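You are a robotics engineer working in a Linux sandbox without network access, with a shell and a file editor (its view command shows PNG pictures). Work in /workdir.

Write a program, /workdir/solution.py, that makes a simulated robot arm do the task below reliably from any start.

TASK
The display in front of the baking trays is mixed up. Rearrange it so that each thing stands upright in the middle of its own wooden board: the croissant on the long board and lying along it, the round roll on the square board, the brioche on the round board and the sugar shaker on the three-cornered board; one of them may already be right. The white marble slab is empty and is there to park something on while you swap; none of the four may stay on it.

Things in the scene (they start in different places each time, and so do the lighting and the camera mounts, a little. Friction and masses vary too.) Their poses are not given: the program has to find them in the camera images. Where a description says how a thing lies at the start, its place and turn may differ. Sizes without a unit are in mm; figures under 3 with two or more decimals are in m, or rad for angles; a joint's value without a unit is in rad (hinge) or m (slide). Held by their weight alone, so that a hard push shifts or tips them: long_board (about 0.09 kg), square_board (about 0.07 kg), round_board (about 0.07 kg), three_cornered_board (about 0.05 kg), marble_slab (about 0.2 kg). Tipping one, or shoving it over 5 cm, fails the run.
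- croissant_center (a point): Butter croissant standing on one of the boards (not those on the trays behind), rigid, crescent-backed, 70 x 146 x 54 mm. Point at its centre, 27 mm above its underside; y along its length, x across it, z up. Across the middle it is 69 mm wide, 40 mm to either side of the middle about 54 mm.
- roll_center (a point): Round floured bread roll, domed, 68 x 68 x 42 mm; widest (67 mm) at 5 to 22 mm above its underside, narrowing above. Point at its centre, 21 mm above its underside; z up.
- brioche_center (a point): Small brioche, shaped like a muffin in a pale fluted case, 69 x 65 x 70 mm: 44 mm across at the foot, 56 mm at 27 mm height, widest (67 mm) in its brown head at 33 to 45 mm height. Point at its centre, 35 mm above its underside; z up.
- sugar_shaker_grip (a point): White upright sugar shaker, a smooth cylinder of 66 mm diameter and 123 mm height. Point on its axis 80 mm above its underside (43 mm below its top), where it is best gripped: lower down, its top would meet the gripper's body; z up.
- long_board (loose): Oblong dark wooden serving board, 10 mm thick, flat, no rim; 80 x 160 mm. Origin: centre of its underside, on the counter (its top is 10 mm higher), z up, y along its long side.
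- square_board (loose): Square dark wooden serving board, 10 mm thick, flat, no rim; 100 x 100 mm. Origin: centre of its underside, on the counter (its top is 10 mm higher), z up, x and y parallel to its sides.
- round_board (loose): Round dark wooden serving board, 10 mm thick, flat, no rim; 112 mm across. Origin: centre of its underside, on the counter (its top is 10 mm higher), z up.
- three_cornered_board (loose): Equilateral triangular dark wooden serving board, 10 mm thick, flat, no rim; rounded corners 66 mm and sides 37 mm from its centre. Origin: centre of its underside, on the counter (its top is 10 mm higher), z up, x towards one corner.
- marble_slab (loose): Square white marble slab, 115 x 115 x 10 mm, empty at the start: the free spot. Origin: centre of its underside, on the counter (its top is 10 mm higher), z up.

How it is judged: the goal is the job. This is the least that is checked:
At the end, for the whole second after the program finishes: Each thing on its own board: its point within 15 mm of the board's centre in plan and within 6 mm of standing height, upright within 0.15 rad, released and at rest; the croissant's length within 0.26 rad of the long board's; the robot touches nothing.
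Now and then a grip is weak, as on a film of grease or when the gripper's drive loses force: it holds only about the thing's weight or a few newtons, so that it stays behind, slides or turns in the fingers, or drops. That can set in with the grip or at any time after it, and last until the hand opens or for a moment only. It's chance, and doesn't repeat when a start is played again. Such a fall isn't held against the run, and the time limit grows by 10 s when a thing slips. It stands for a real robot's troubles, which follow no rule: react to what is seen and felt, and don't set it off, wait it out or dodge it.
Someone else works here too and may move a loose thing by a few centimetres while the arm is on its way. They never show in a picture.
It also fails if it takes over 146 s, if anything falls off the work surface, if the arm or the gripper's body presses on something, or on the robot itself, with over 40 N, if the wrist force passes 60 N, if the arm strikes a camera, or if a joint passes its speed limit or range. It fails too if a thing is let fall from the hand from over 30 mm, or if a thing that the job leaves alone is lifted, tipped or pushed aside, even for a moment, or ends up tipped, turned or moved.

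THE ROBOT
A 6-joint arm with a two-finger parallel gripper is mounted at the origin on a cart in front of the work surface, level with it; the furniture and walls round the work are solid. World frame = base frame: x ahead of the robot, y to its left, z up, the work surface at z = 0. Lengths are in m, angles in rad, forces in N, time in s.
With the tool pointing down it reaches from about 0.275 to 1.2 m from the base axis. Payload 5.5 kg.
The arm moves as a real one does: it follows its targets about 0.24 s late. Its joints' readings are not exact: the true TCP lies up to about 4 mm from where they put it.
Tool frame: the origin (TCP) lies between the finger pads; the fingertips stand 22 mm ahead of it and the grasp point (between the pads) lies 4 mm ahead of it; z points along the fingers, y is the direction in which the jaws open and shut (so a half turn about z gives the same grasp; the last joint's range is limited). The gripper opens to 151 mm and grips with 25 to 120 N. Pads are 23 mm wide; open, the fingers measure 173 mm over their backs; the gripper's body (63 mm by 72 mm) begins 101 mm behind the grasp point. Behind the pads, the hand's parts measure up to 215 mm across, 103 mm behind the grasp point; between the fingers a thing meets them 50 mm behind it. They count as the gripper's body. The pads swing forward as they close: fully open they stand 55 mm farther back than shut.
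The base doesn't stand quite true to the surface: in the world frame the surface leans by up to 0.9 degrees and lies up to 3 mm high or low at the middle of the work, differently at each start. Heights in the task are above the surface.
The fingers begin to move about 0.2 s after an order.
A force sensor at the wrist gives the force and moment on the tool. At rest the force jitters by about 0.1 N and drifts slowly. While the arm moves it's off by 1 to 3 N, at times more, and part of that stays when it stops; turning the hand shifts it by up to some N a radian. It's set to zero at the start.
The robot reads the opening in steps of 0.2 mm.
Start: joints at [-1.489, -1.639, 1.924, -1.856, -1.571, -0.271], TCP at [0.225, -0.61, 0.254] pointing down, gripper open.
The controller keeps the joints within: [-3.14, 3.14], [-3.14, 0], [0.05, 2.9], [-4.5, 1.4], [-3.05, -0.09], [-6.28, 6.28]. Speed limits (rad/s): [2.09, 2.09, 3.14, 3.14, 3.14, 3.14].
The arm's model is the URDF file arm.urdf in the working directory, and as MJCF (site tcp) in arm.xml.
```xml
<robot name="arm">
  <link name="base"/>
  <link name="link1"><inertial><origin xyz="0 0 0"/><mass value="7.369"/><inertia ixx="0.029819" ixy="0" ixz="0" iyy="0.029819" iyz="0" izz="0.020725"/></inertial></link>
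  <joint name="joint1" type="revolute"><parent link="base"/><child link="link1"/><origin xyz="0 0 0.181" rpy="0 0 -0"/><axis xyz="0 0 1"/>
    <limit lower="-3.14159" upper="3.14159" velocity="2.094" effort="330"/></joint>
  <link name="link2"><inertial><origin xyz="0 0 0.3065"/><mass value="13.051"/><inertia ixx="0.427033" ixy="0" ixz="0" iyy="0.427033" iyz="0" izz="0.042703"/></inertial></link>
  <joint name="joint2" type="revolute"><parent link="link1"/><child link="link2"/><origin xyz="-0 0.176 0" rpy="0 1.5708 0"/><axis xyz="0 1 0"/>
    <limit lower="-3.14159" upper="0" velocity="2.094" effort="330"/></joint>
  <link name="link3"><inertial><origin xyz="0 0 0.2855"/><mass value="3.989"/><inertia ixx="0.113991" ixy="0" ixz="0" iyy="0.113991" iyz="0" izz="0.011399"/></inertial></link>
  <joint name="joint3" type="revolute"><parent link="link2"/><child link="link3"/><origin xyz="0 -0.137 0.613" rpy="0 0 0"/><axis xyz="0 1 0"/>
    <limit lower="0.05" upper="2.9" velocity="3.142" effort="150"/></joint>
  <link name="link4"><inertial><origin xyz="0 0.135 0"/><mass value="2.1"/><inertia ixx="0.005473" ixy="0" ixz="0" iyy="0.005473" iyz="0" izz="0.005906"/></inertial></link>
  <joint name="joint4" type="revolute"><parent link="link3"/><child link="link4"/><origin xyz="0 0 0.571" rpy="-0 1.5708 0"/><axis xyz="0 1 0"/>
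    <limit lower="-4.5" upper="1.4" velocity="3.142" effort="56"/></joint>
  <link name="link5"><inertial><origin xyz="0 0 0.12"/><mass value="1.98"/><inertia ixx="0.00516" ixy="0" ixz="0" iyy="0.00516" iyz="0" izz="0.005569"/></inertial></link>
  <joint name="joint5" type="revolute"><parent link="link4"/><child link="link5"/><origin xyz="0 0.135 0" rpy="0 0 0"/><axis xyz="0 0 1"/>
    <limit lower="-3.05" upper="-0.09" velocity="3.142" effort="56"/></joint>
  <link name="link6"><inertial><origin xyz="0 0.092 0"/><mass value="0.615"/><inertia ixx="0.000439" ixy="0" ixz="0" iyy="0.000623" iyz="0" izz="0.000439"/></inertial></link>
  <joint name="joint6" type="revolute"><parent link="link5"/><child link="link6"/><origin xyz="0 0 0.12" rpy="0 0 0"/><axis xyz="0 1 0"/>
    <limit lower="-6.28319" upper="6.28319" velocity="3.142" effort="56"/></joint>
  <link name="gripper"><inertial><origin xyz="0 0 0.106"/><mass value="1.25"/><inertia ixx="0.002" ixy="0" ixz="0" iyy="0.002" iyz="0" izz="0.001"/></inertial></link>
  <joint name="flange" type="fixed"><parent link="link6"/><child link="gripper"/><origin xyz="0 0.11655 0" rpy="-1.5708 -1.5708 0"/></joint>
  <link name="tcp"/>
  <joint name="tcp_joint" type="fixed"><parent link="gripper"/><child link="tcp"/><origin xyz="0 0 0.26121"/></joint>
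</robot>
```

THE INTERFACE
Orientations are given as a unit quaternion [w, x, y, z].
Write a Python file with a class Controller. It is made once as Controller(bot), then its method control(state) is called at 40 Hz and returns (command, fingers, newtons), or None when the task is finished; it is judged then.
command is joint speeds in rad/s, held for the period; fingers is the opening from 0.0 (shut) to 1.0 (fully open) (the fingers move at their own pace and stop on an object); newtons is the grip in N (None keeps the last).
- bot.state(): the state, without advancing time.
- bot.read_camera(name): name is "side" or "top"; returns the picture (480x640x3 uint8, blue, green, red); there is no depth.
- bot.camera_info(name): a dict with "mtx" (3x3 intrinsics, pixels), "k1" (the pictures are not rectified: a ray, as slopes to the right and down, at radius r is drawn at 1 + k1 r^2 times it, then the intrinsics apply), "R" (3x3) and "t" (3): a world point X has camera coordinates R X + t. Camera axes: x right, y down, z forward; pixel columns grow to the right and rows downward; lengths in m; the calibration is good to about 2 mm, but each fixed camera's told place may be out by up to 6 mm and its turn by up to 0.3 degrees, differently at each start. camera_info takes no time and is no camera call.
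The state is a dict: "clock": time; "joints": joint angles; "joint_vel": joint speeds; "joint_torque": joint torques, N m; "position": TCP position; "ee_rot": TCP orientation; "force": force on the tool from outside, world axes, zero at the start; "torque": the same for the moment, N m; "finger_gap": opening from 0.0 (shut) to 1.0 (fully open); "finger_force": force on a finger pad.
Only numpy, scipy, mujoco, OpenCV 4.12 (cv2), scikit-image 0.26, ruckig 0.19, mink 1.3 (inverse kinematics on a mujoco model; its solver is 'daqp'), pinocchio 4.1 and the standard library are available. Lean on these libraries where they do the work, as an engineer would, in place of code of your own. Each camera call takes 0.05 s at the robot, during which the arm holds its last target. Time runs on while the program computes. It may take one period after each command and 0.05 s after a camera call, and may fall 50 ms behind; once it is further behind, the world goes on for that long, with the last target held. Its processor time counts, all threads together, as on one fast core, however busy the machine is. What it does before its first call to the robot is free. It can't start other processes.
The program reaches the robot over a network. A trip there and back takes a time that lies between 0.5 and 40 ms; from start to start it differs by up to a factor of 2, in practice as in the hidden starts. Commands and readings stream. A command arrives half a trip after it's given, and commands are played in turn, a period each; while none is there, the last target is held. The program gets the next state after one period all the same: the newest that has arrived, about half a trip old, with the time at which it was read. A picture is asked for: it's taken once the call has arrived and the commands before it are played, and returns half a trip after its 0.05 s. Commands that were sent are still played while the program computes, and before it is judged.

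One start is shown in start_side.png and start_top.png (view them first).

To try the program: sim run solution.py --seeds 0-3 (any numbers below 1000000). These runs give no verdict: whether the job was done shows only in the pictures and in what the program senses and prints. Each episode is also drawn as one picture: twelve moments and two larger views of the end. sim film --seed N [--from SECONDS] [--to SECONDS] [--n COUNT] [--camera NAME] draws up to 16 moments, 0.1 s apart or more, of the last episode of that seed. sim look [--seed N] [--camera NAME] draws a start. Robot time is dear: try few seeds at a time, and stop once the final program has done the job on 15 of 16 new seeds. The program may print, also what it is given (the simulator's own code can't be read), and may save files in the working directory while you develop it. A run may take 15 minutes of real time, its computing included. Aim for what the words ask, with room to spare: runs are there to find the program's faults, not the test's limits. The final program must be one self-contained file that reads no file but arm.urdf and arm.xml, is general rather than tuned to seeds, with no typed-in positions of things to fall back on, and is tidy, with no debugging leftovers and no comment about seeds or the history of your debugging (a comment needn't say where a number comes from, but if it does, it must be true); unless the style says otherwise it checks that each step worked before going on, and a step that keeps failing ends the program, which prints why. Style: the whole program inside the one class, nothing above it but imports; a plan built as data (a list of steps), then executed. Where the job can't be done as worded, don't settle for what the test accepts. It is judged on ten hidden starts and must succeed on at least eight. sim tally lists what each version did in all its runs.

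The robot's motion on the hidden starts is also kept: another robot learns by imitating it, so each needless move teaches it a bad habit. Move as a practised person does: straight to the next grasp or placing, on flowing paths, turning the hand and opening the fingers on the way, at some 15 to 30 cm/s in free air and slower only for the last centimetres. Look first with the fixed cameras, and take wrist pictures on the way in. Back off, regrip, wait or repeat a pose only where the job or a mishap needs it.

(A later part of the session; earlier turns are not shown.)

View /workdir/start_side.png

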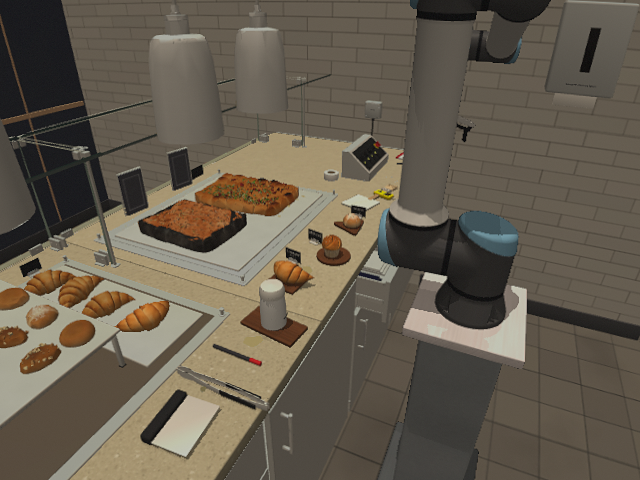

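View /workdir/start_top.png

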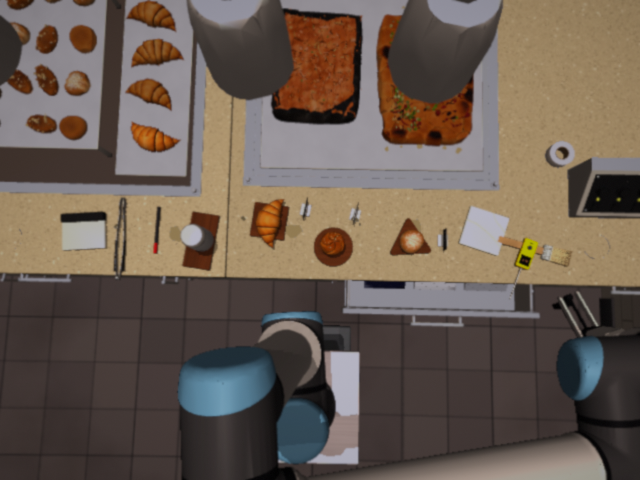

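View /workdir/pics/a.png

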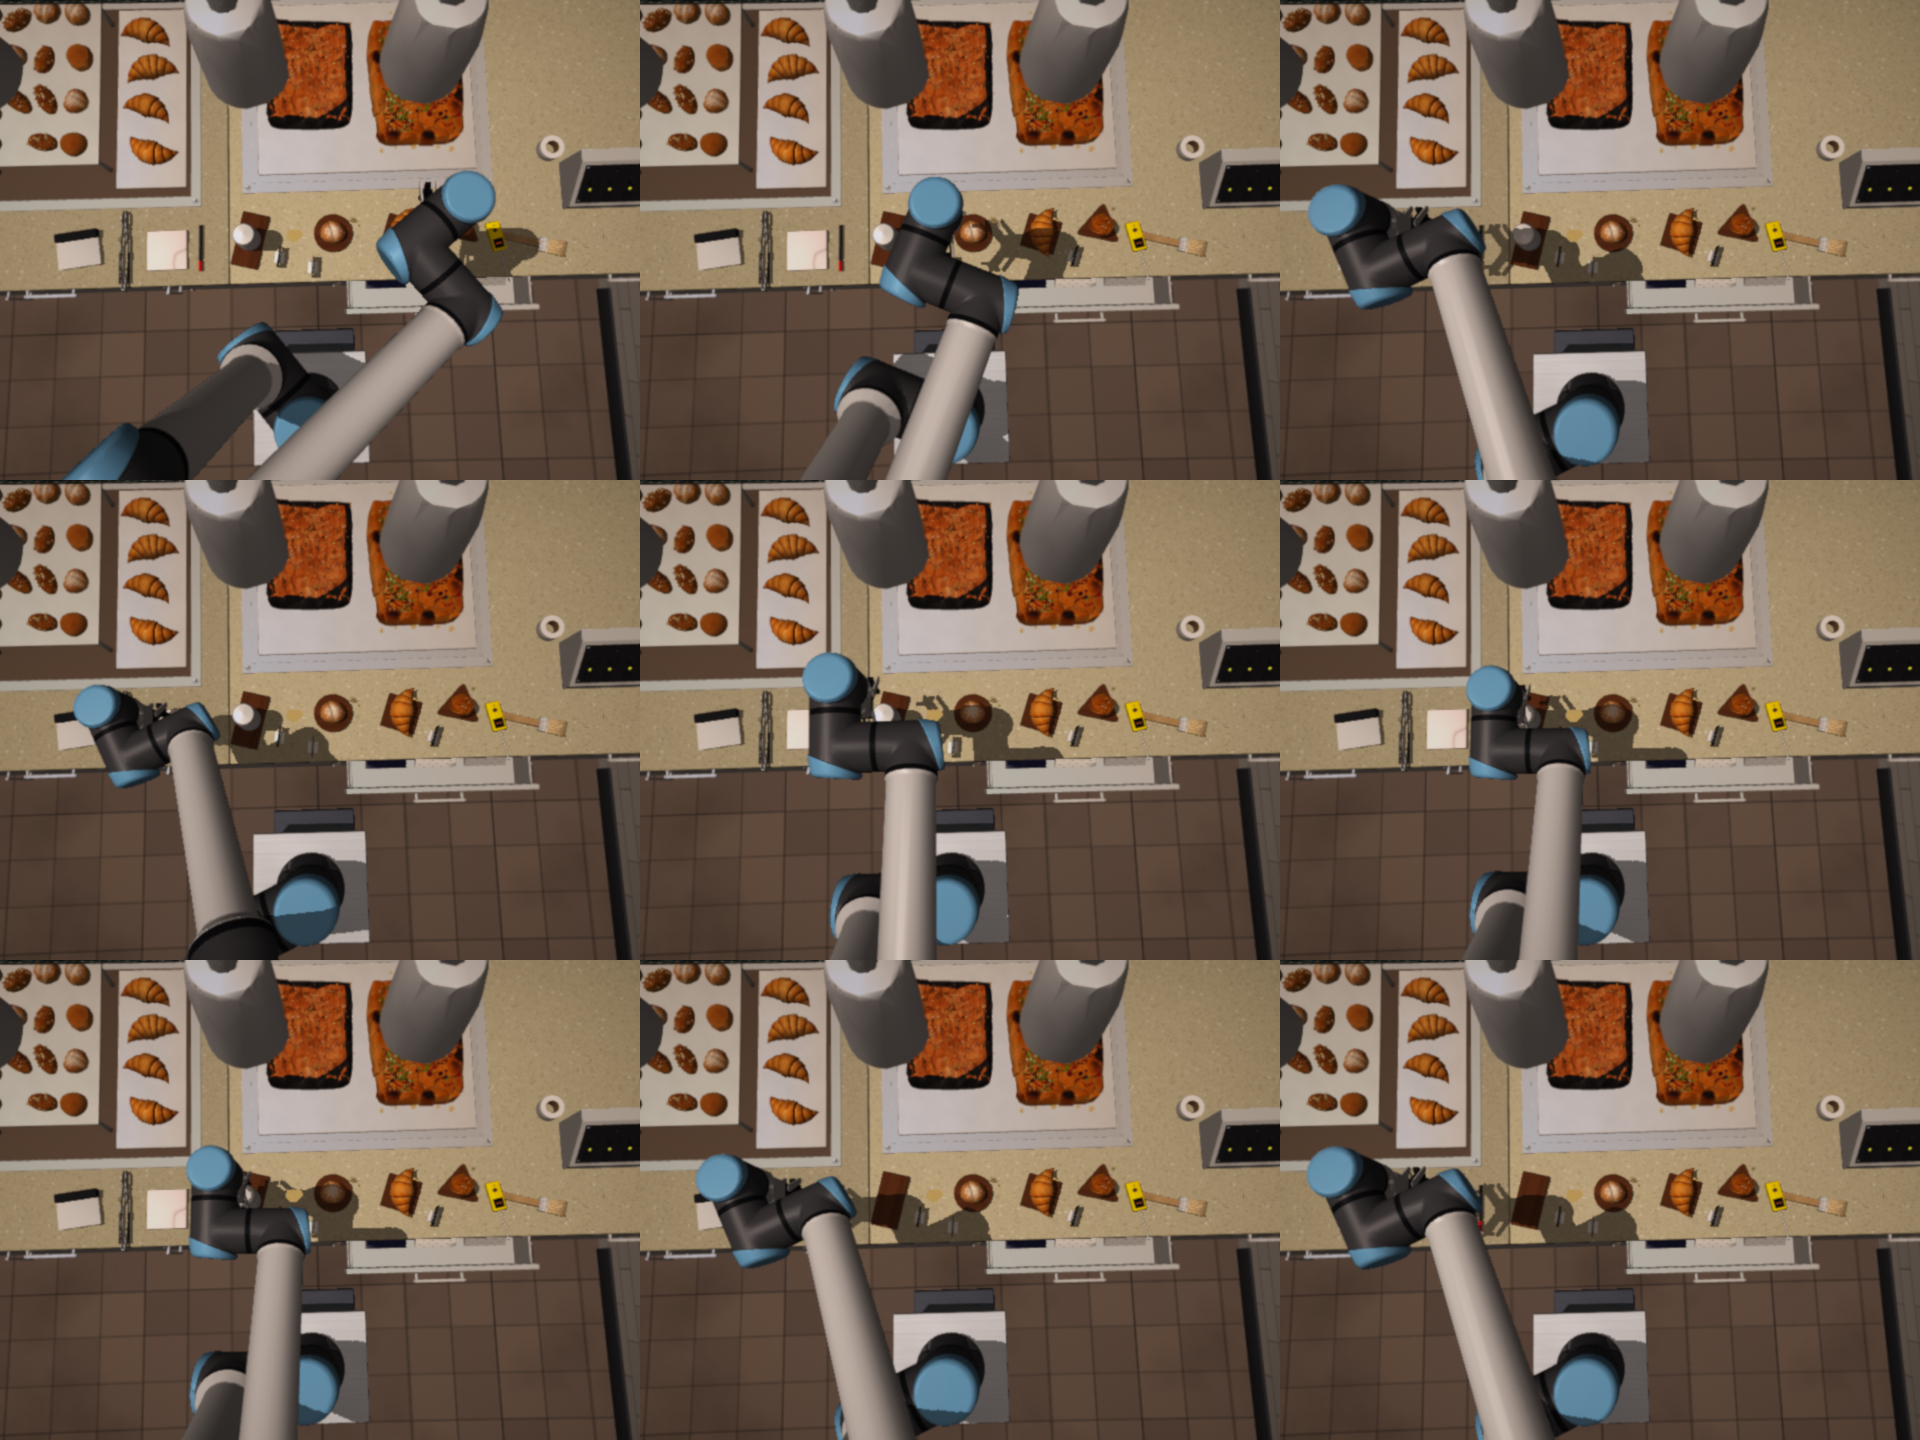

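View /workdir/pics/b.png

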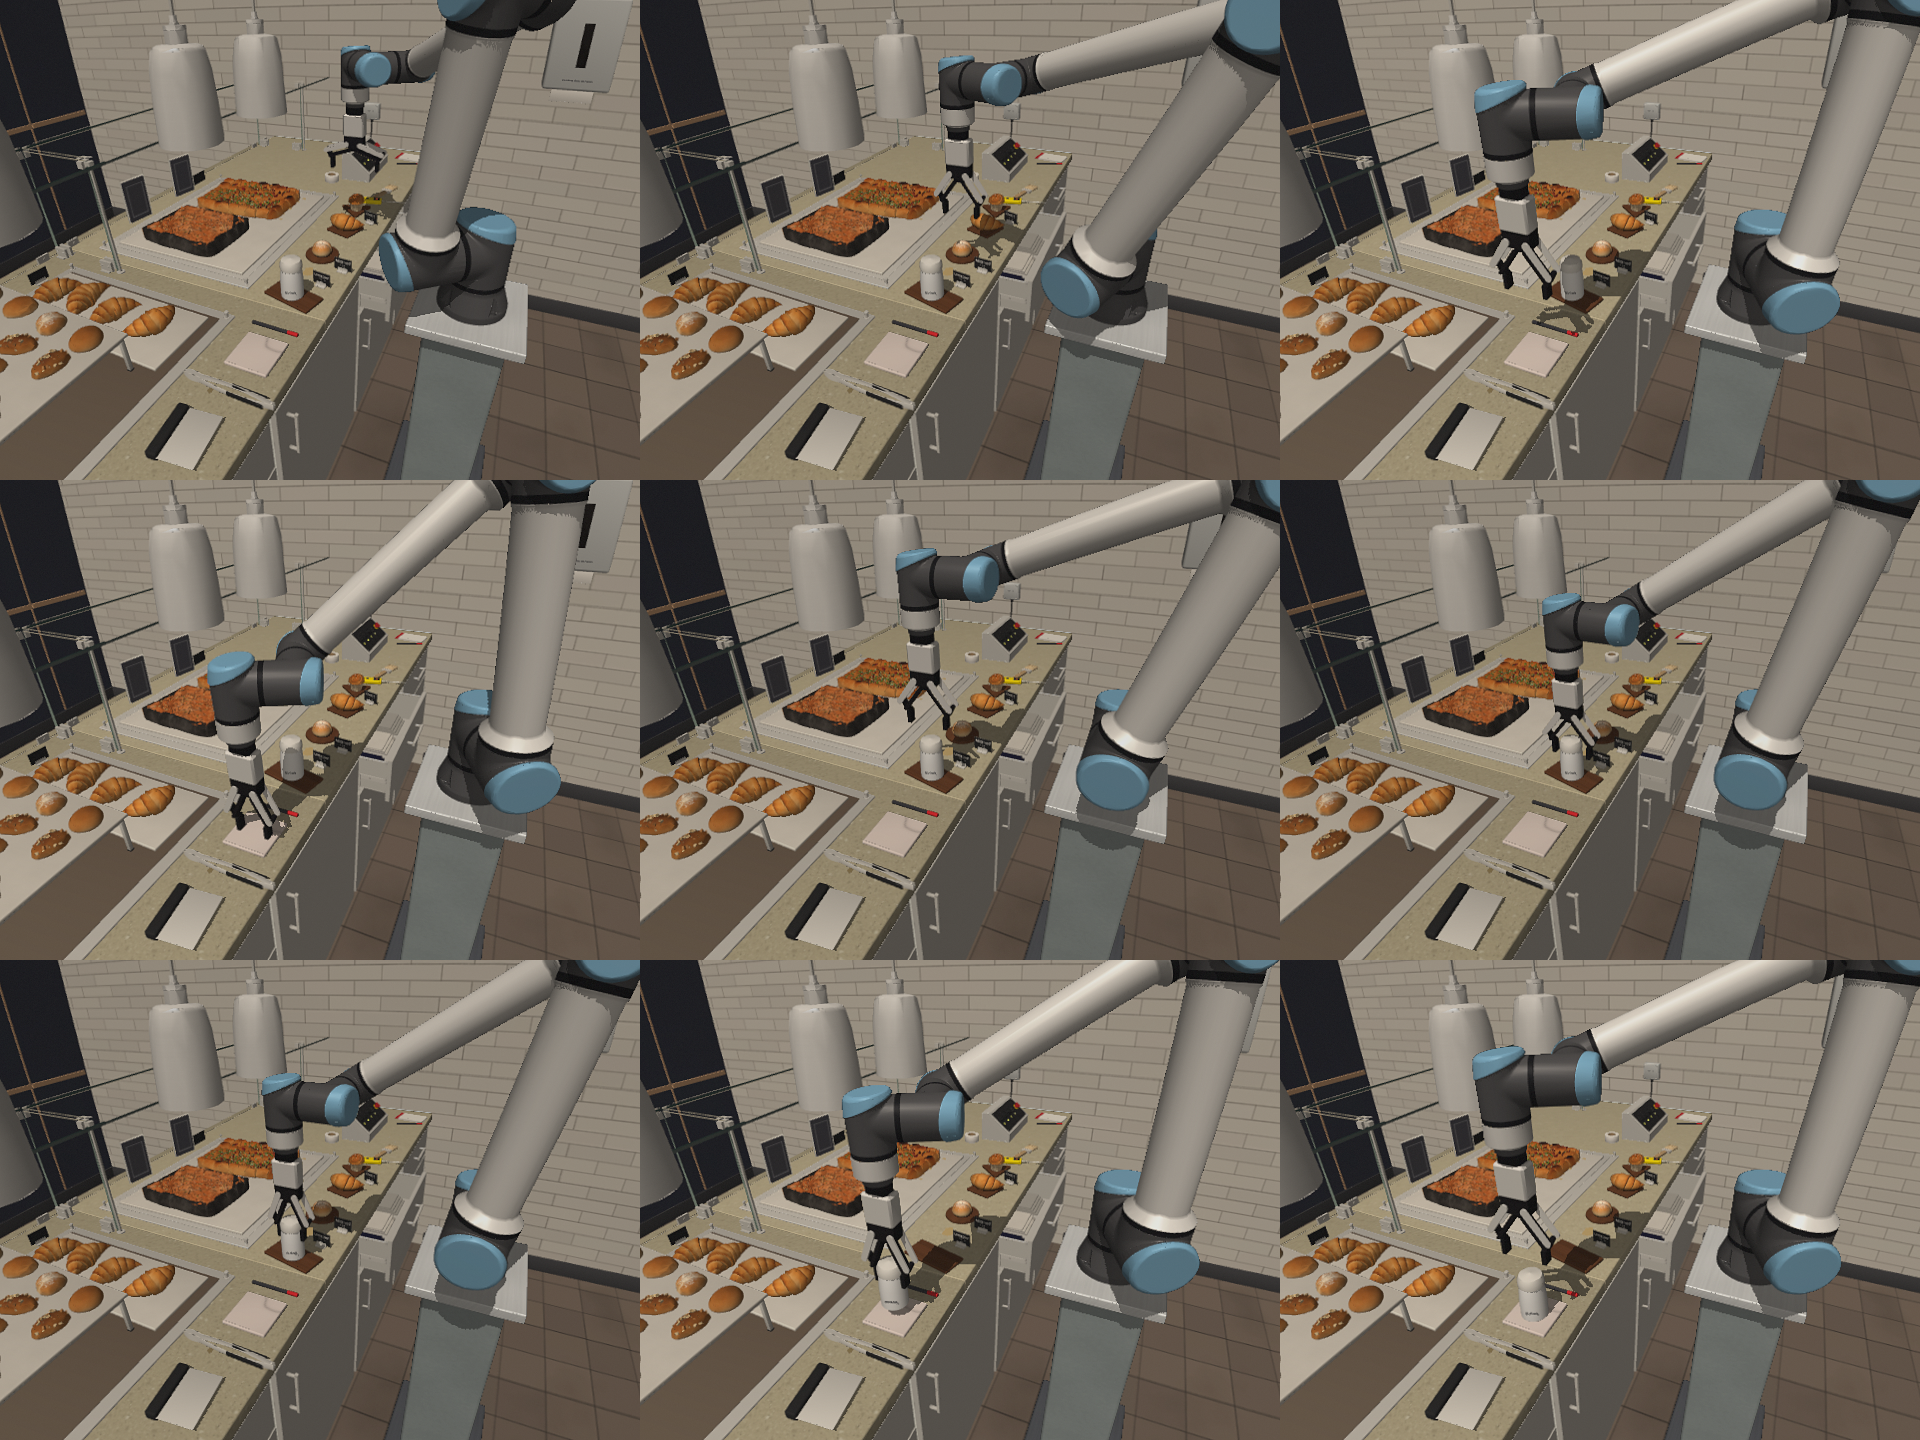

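```bash
cd /workdir; cat > per.py <<'E'
import cv2, numpy as np
from types import SimpleNamespace
from scipy.optimize import linear_sum_assignment, least_squares
class P:
    HOME = {"croissant": "long", "roll": "square", "brioche": "round", "shaker": "triangle"}
    BOARD = 0.010
    PROFILE = {
        "roll": {"roll": [(0, 31), (5, 33.5), (22, 33), (32, 26), (39, 14), (42, 3)]},
        "brioche": {"case": [(0, 22), (27, 28)], "head": [(29, 30), (33, 33), (45, 33), (57, 27), (66, 15), (70, 4)]},
        "shaker": {"white": [(0, 33), (75, 33), (115, 30), (123, 18)]},
    }
    CRESCENT = [(0, 0, 34.5, 54), (20, 1, 32, 50), (40, 5, 26, 40), (58, 14, 15, 26), (73, 25, 3, 12)]
    PERIOD = {"long": np.pi, "square": np.pi/2, "triangle": 2*np.pi/3, "slab": np.pi/2, "croissant": 2*np.pi}
    # (a, b, sa, sb, top brightness)
    PAINT = {"counter": [(0,0,.04,.06,.5)], "wood": [(.55,.25,.1,.13,-.5)], "white": [(-.08,-.27,.08,.1,1)],
             "crust": [(.45,.8,.12,.25,.4)], "head": [(.6,.85,.12,.25,0)], "case": [(.1,.1,.1,.15,.2)],
             "roll": [(.3,.35,.1,.2,.5),(.08,0,.1,.15,.8)]}
    def build(self):
        turn = np.linspace(0, 2*np.pi, 24, endpoint=False)
        circle = np.c_[np.cos(turn), np.sin(turn)]
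        def ring(r,z): return np.c_[circle*r, np.full(len(circle), z)]
        def plate(o): return np.vstack([np.c_[o, np.full(len(o), z)] for z in (-10, 0)])
        box = np.array([(1,1),(-1,1),(-1,-1),(1,-1)])
        shapes = {n: [(p, np.vstack([ring(r,z) for z,r in rings])) for p,rings in parts.items()] for n,parts in self.PROFILE.items()}
        cuts = [np.c_[x+w*circle[:,0], np.full(24,s*y), h/2*(1+circle[:,1])] for s,rows in ((-1,self.CRESCENT[:0:-1]),(1,self.CRESCENT)) for y,x,w,h in rows]
        shapes["croissant"] = [("crust", np.vstack(pair)) for pair in zip(cuts, cuts[1:])]
        shapes["long"] = [("wood", plate(box*(40,80)))]
        shapes["square"] = [("wood", plate(box*50))]
        shapes["round"] = [("wood", plate(circle*56))]
        shapes["triangle"] = [("wood", plate(np.vstack([58*c+8*circle for c in circle[::8]])))]
        shapes["slab"] = [("white", plate(box*57.5))]
        self.shapes = {n: [(p, pts/1000) for p,pts in parts] for n,parts in shapes.items()}
    def surface(self, xy): return 0.
    def project(self, cam, pts):
        c = self.cams[cam]
        p = pts @ c["R"].T + c["t"]; u = p[...,:2]/p[...,2:]
        return u*(1+c["k1"]*(u*u).sum(-1,keepdims=True))*np.diag(c["mtx"])[:2]+c["mtx"][:2,2]
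    def unproject(self, cam, px, z):
        c = self.cams[cam]
        u = d = (px-c["mtx"][:2,2])/np.diag(c["mtx"])[:2]
        for _ in range(3): u = d/(1+c["k1"]*(u@u))
        eye = -c["R"].T@c["t"]; ray = c["R"].T@np.r_[u,1]
        return (eye+ray*(z-eye[2])/ray[2])[:2]
    def outline(self, cam, name, pose):
        c,s = np.cos(pose[2]), np.sin(pose[2]); R = np.array([[c,-s,0],[s,c,0],[0,0,1]])
        o = np.r_[pose[:2], self.surface(pose[:2])+self.BOARD]
        return [(p, cv2.convexHull(self.project(cam, pts@R.T+o).astype("f4"))[:,0]) for p,pts in self.shapes[name]]
    @staticmethod
    def cover(polys, corner, size):
        m = np.zeros((size[1]*3,size[0]*3),"u1")
        for p in polys: cv2.fillConvexPoly(m, np.rint(((p-corner)*3+1)*16).astype("i4"), 255, cv2.LINE_8, 4)
        return cv2.resize(m, tuple(size), interpolation=cv2.INTER_AREA).astype("f4")/255
    def view(self, cam, img):
        g = np.mgrid[.37:.59:.01, -.5:.5:.02, 0:1].reshape(3,-1).T
        u = np.rint(self.project(cam,g)).astype(int)
        l = cv2.log(img.astype("f4")+4)
        f = cv2.transform(l, np.array([[0,-1,1],[-1,1,0],[0,1,0]],"f4"))
        f -= np.median(f[u[:,1],u[:,0]],0)
        return SimpleNamespace(cam=cam,img=img,f=f,arm=[])
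    def likeness(self, v, paint, win):
        a,b,l = cv2.split(v.f[win]); n = (1.0/(v.img[win].astype("f4")+4))**2
        na, nb = n[...,1]+n[...,2], n[...,0]+n[...,1]
        p = 0
        for a0,b0,sa,sb,top in self.PAINT[paint]:
            va, vb = sa*sa+na, sb*sb+nb
            p = p+np.exp(-.5*((a-a0)**2/va+(b-b0)**2/vb+(np.maximum(l-top,0)/.2)**2))/np.sqrt(va*vb)
        return np.log(p/len(self.PAINT[paint])+(3 if paint=="counter" else 1))
    def match(self, v, name, guess, reach, yaws, others, hide=()):
        cam=v.cam
        mid = np.r_[guess[:2], self.surface(guess[:2])+self.BOARD+self.shapes[name][-1][1][:,2].mean()]
        anchor = self.project(cam, mid)
        shapes = [self.outline(cam,name,np.r_[guess[:2],y]) for y in yaws]
        pts = np.vstack([p for s in shapes for _,p in s])
        lo = np.floor(pts.min(0)).astype(int)-1; size = np.ceil(pts.max(0)).astype(int)+2-lo
        r = np.ceil(np.abs(self.project(cam, mid+np.array([(1,1,0),(1,-1,0)])*np.r_[reach*np.ones(2),0])-anchor).max(0)).astype(int)+1
        a = np.maximum(lo-r,0); b = np.minimum(lo+size+r,(640,480)); win = np.s_[a[1]:b[1],a[0]:b[0]]
        like = {}
        def L(p):
            if p not in like: like[p]=self.likeness(v,p,win)
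            return like[p]
        eye = -self.cams[cam]["R"].T@self.cams[cam]["t"]
        depth = lambda n,p: np.hypot(*(p[:2]-eye[:2]))+(0 if n in self.HOME else 10)
        behind = L("counter").copy(); front=list(v.arm)
        for n in sorted(others, key=lambda n:-depth(n,others[n])):
            parts = self.outline(cam,n,others[n])
            if n in self.HOME and depth(n,others[n])<depth(name,guess): front += [p for _,p in parts]; continue
            for paint in dict(parts):
                m = self.cover([p for k,p in parts if k==paint],a,b-a)
                if m.any(): behind += m*(L(paint)-behind)
        seen = 1-cv2.dilate(self.cover(front,a,b-a),np.ones((3,3)))
        gain = {p:(np.clip(L(p)-behind,-2,2)*seen).astype("f4") for p in dict(shapes[0])}
        maps=[];masks=[]
        for s in shapes:
            used=0;sc=0
            for p in reversed(gain):
                m=self.cover([q for k,q in s if k==p],lo,size)*(1-used); used=used+m
                sc=sc+cv2.matchTemplate(gain[p],m,cv2.TM_CCORR)
            maps.append(sc);masks.append(used)
        maps=np.array(maps); best=np.array(np.unravel_index(maps.argmax(),maps.shape)); peak=best.astype(float)
        for ax,step in enumerate(np.eye(3,dtype=int)):
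            if 0<best[ax]<maps.shape[ax]-1:
                m0,m1,m2=(maps[tuple(best+k*step)] for k in(-1,0,1)); peak[ax]+=.5*(m0-m2)/min(m0-2*m1+m2,-1e-6)
        k,i,j=best; area=masks[k].sum(); vis=(masks[k]*seen[i:i+size[1],j:j+size[0]]).sum()
        xy=self.unproject(cam,anchor+a-lo+peak[:0:-1],mid[2])
        return SimpleNamespace(pose=np.r_[xy,np.interp(peak[0],np.arange(len(yaws)),yaws)],score=maps.max()/max(vis,1),seen=vis/area,total=maps.max())
    def yaws(self,name,about=None,n=2,step=.06):
        if name not in self.PERIOD: return np.zeros(1)
        return np.arange(0,self.PERIOD[name],.17) if about is None else about+step*np.arange(-n,n+1)
    def refine(self,v,name,poses,reach=.012):
        o={n:p for n,p in poses.items() if n!=name}
        return self.match(v,name,poses[name],reach,self.yaws(name,poses[name][2]),o)
    def survey(self,v):
        self.dbg={}
        x0,x1,y0,y1=.36,.60,-.56,.56
        c=self.project('top',np.array([(x,y,0) for x in(x0,x1) for y in(y0,y1)]))
        a=np.floor(c.min(0)).astype(int)
        warm=np.zeros((480,640),'u1'); cv2.fillConvexPoly(warm,cv2.convexHull(c.astype('i4')),1)
        warm&=cv2.GaussianBlur(v.f[...,0],(3,3),0)>.25
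        cs=sorted(cv2.findContours(warm,cv2.RETR_EXTERNAL,cv2.CHAIN_APPROX_NONE)[0],key=cv2.contourArea)
        return warm
E
cat > t1.py <<'E'
import pickle,time,numpy as np,cv2
from per import P
from scipy.optimize import linear_sum_assignment as lsa
np.set_printoptions(precision=2,suppress=True,linewidth=170)
def load(s):
    d=pickle.load(open('data/s%d.pkl'%s,'rb')); p=P(); p.build(); p.cams={c:d[c+'_i'] for c in('top','side')}
    return p,{c:p.view(c,d[c][0]) for c in p.cams}
def survey(p,v):
    poses={}
    G=np.array([.48,0,0]);R=np.array([.08,.48])
    t=p.view('top',v.img); 
    # boards: anything warm counts
    p0=p.PAINT; p.PAINT=dict(p0,wood=p0['wood']+p0['crust']+p0['head']+p0['roll'][:1])
    return poses
if __name__=='__main__':
    rows=[]
    for s in range(24):
        p,V=load(s); f=V['top'].f
        rows.append(np.clip(np.dstack([-f[...,1]*500,f[...,1]*200,f[...,0]*350]),0,255).astype('u1')[175:300,110:540])
    cv2.imwrite('pics/a.png',np.vstack([np.hstack(rows[i:i+4]) for i in range(0,24,4)]))
E
python3 t1.py
```

View /workdir/pics/a.png

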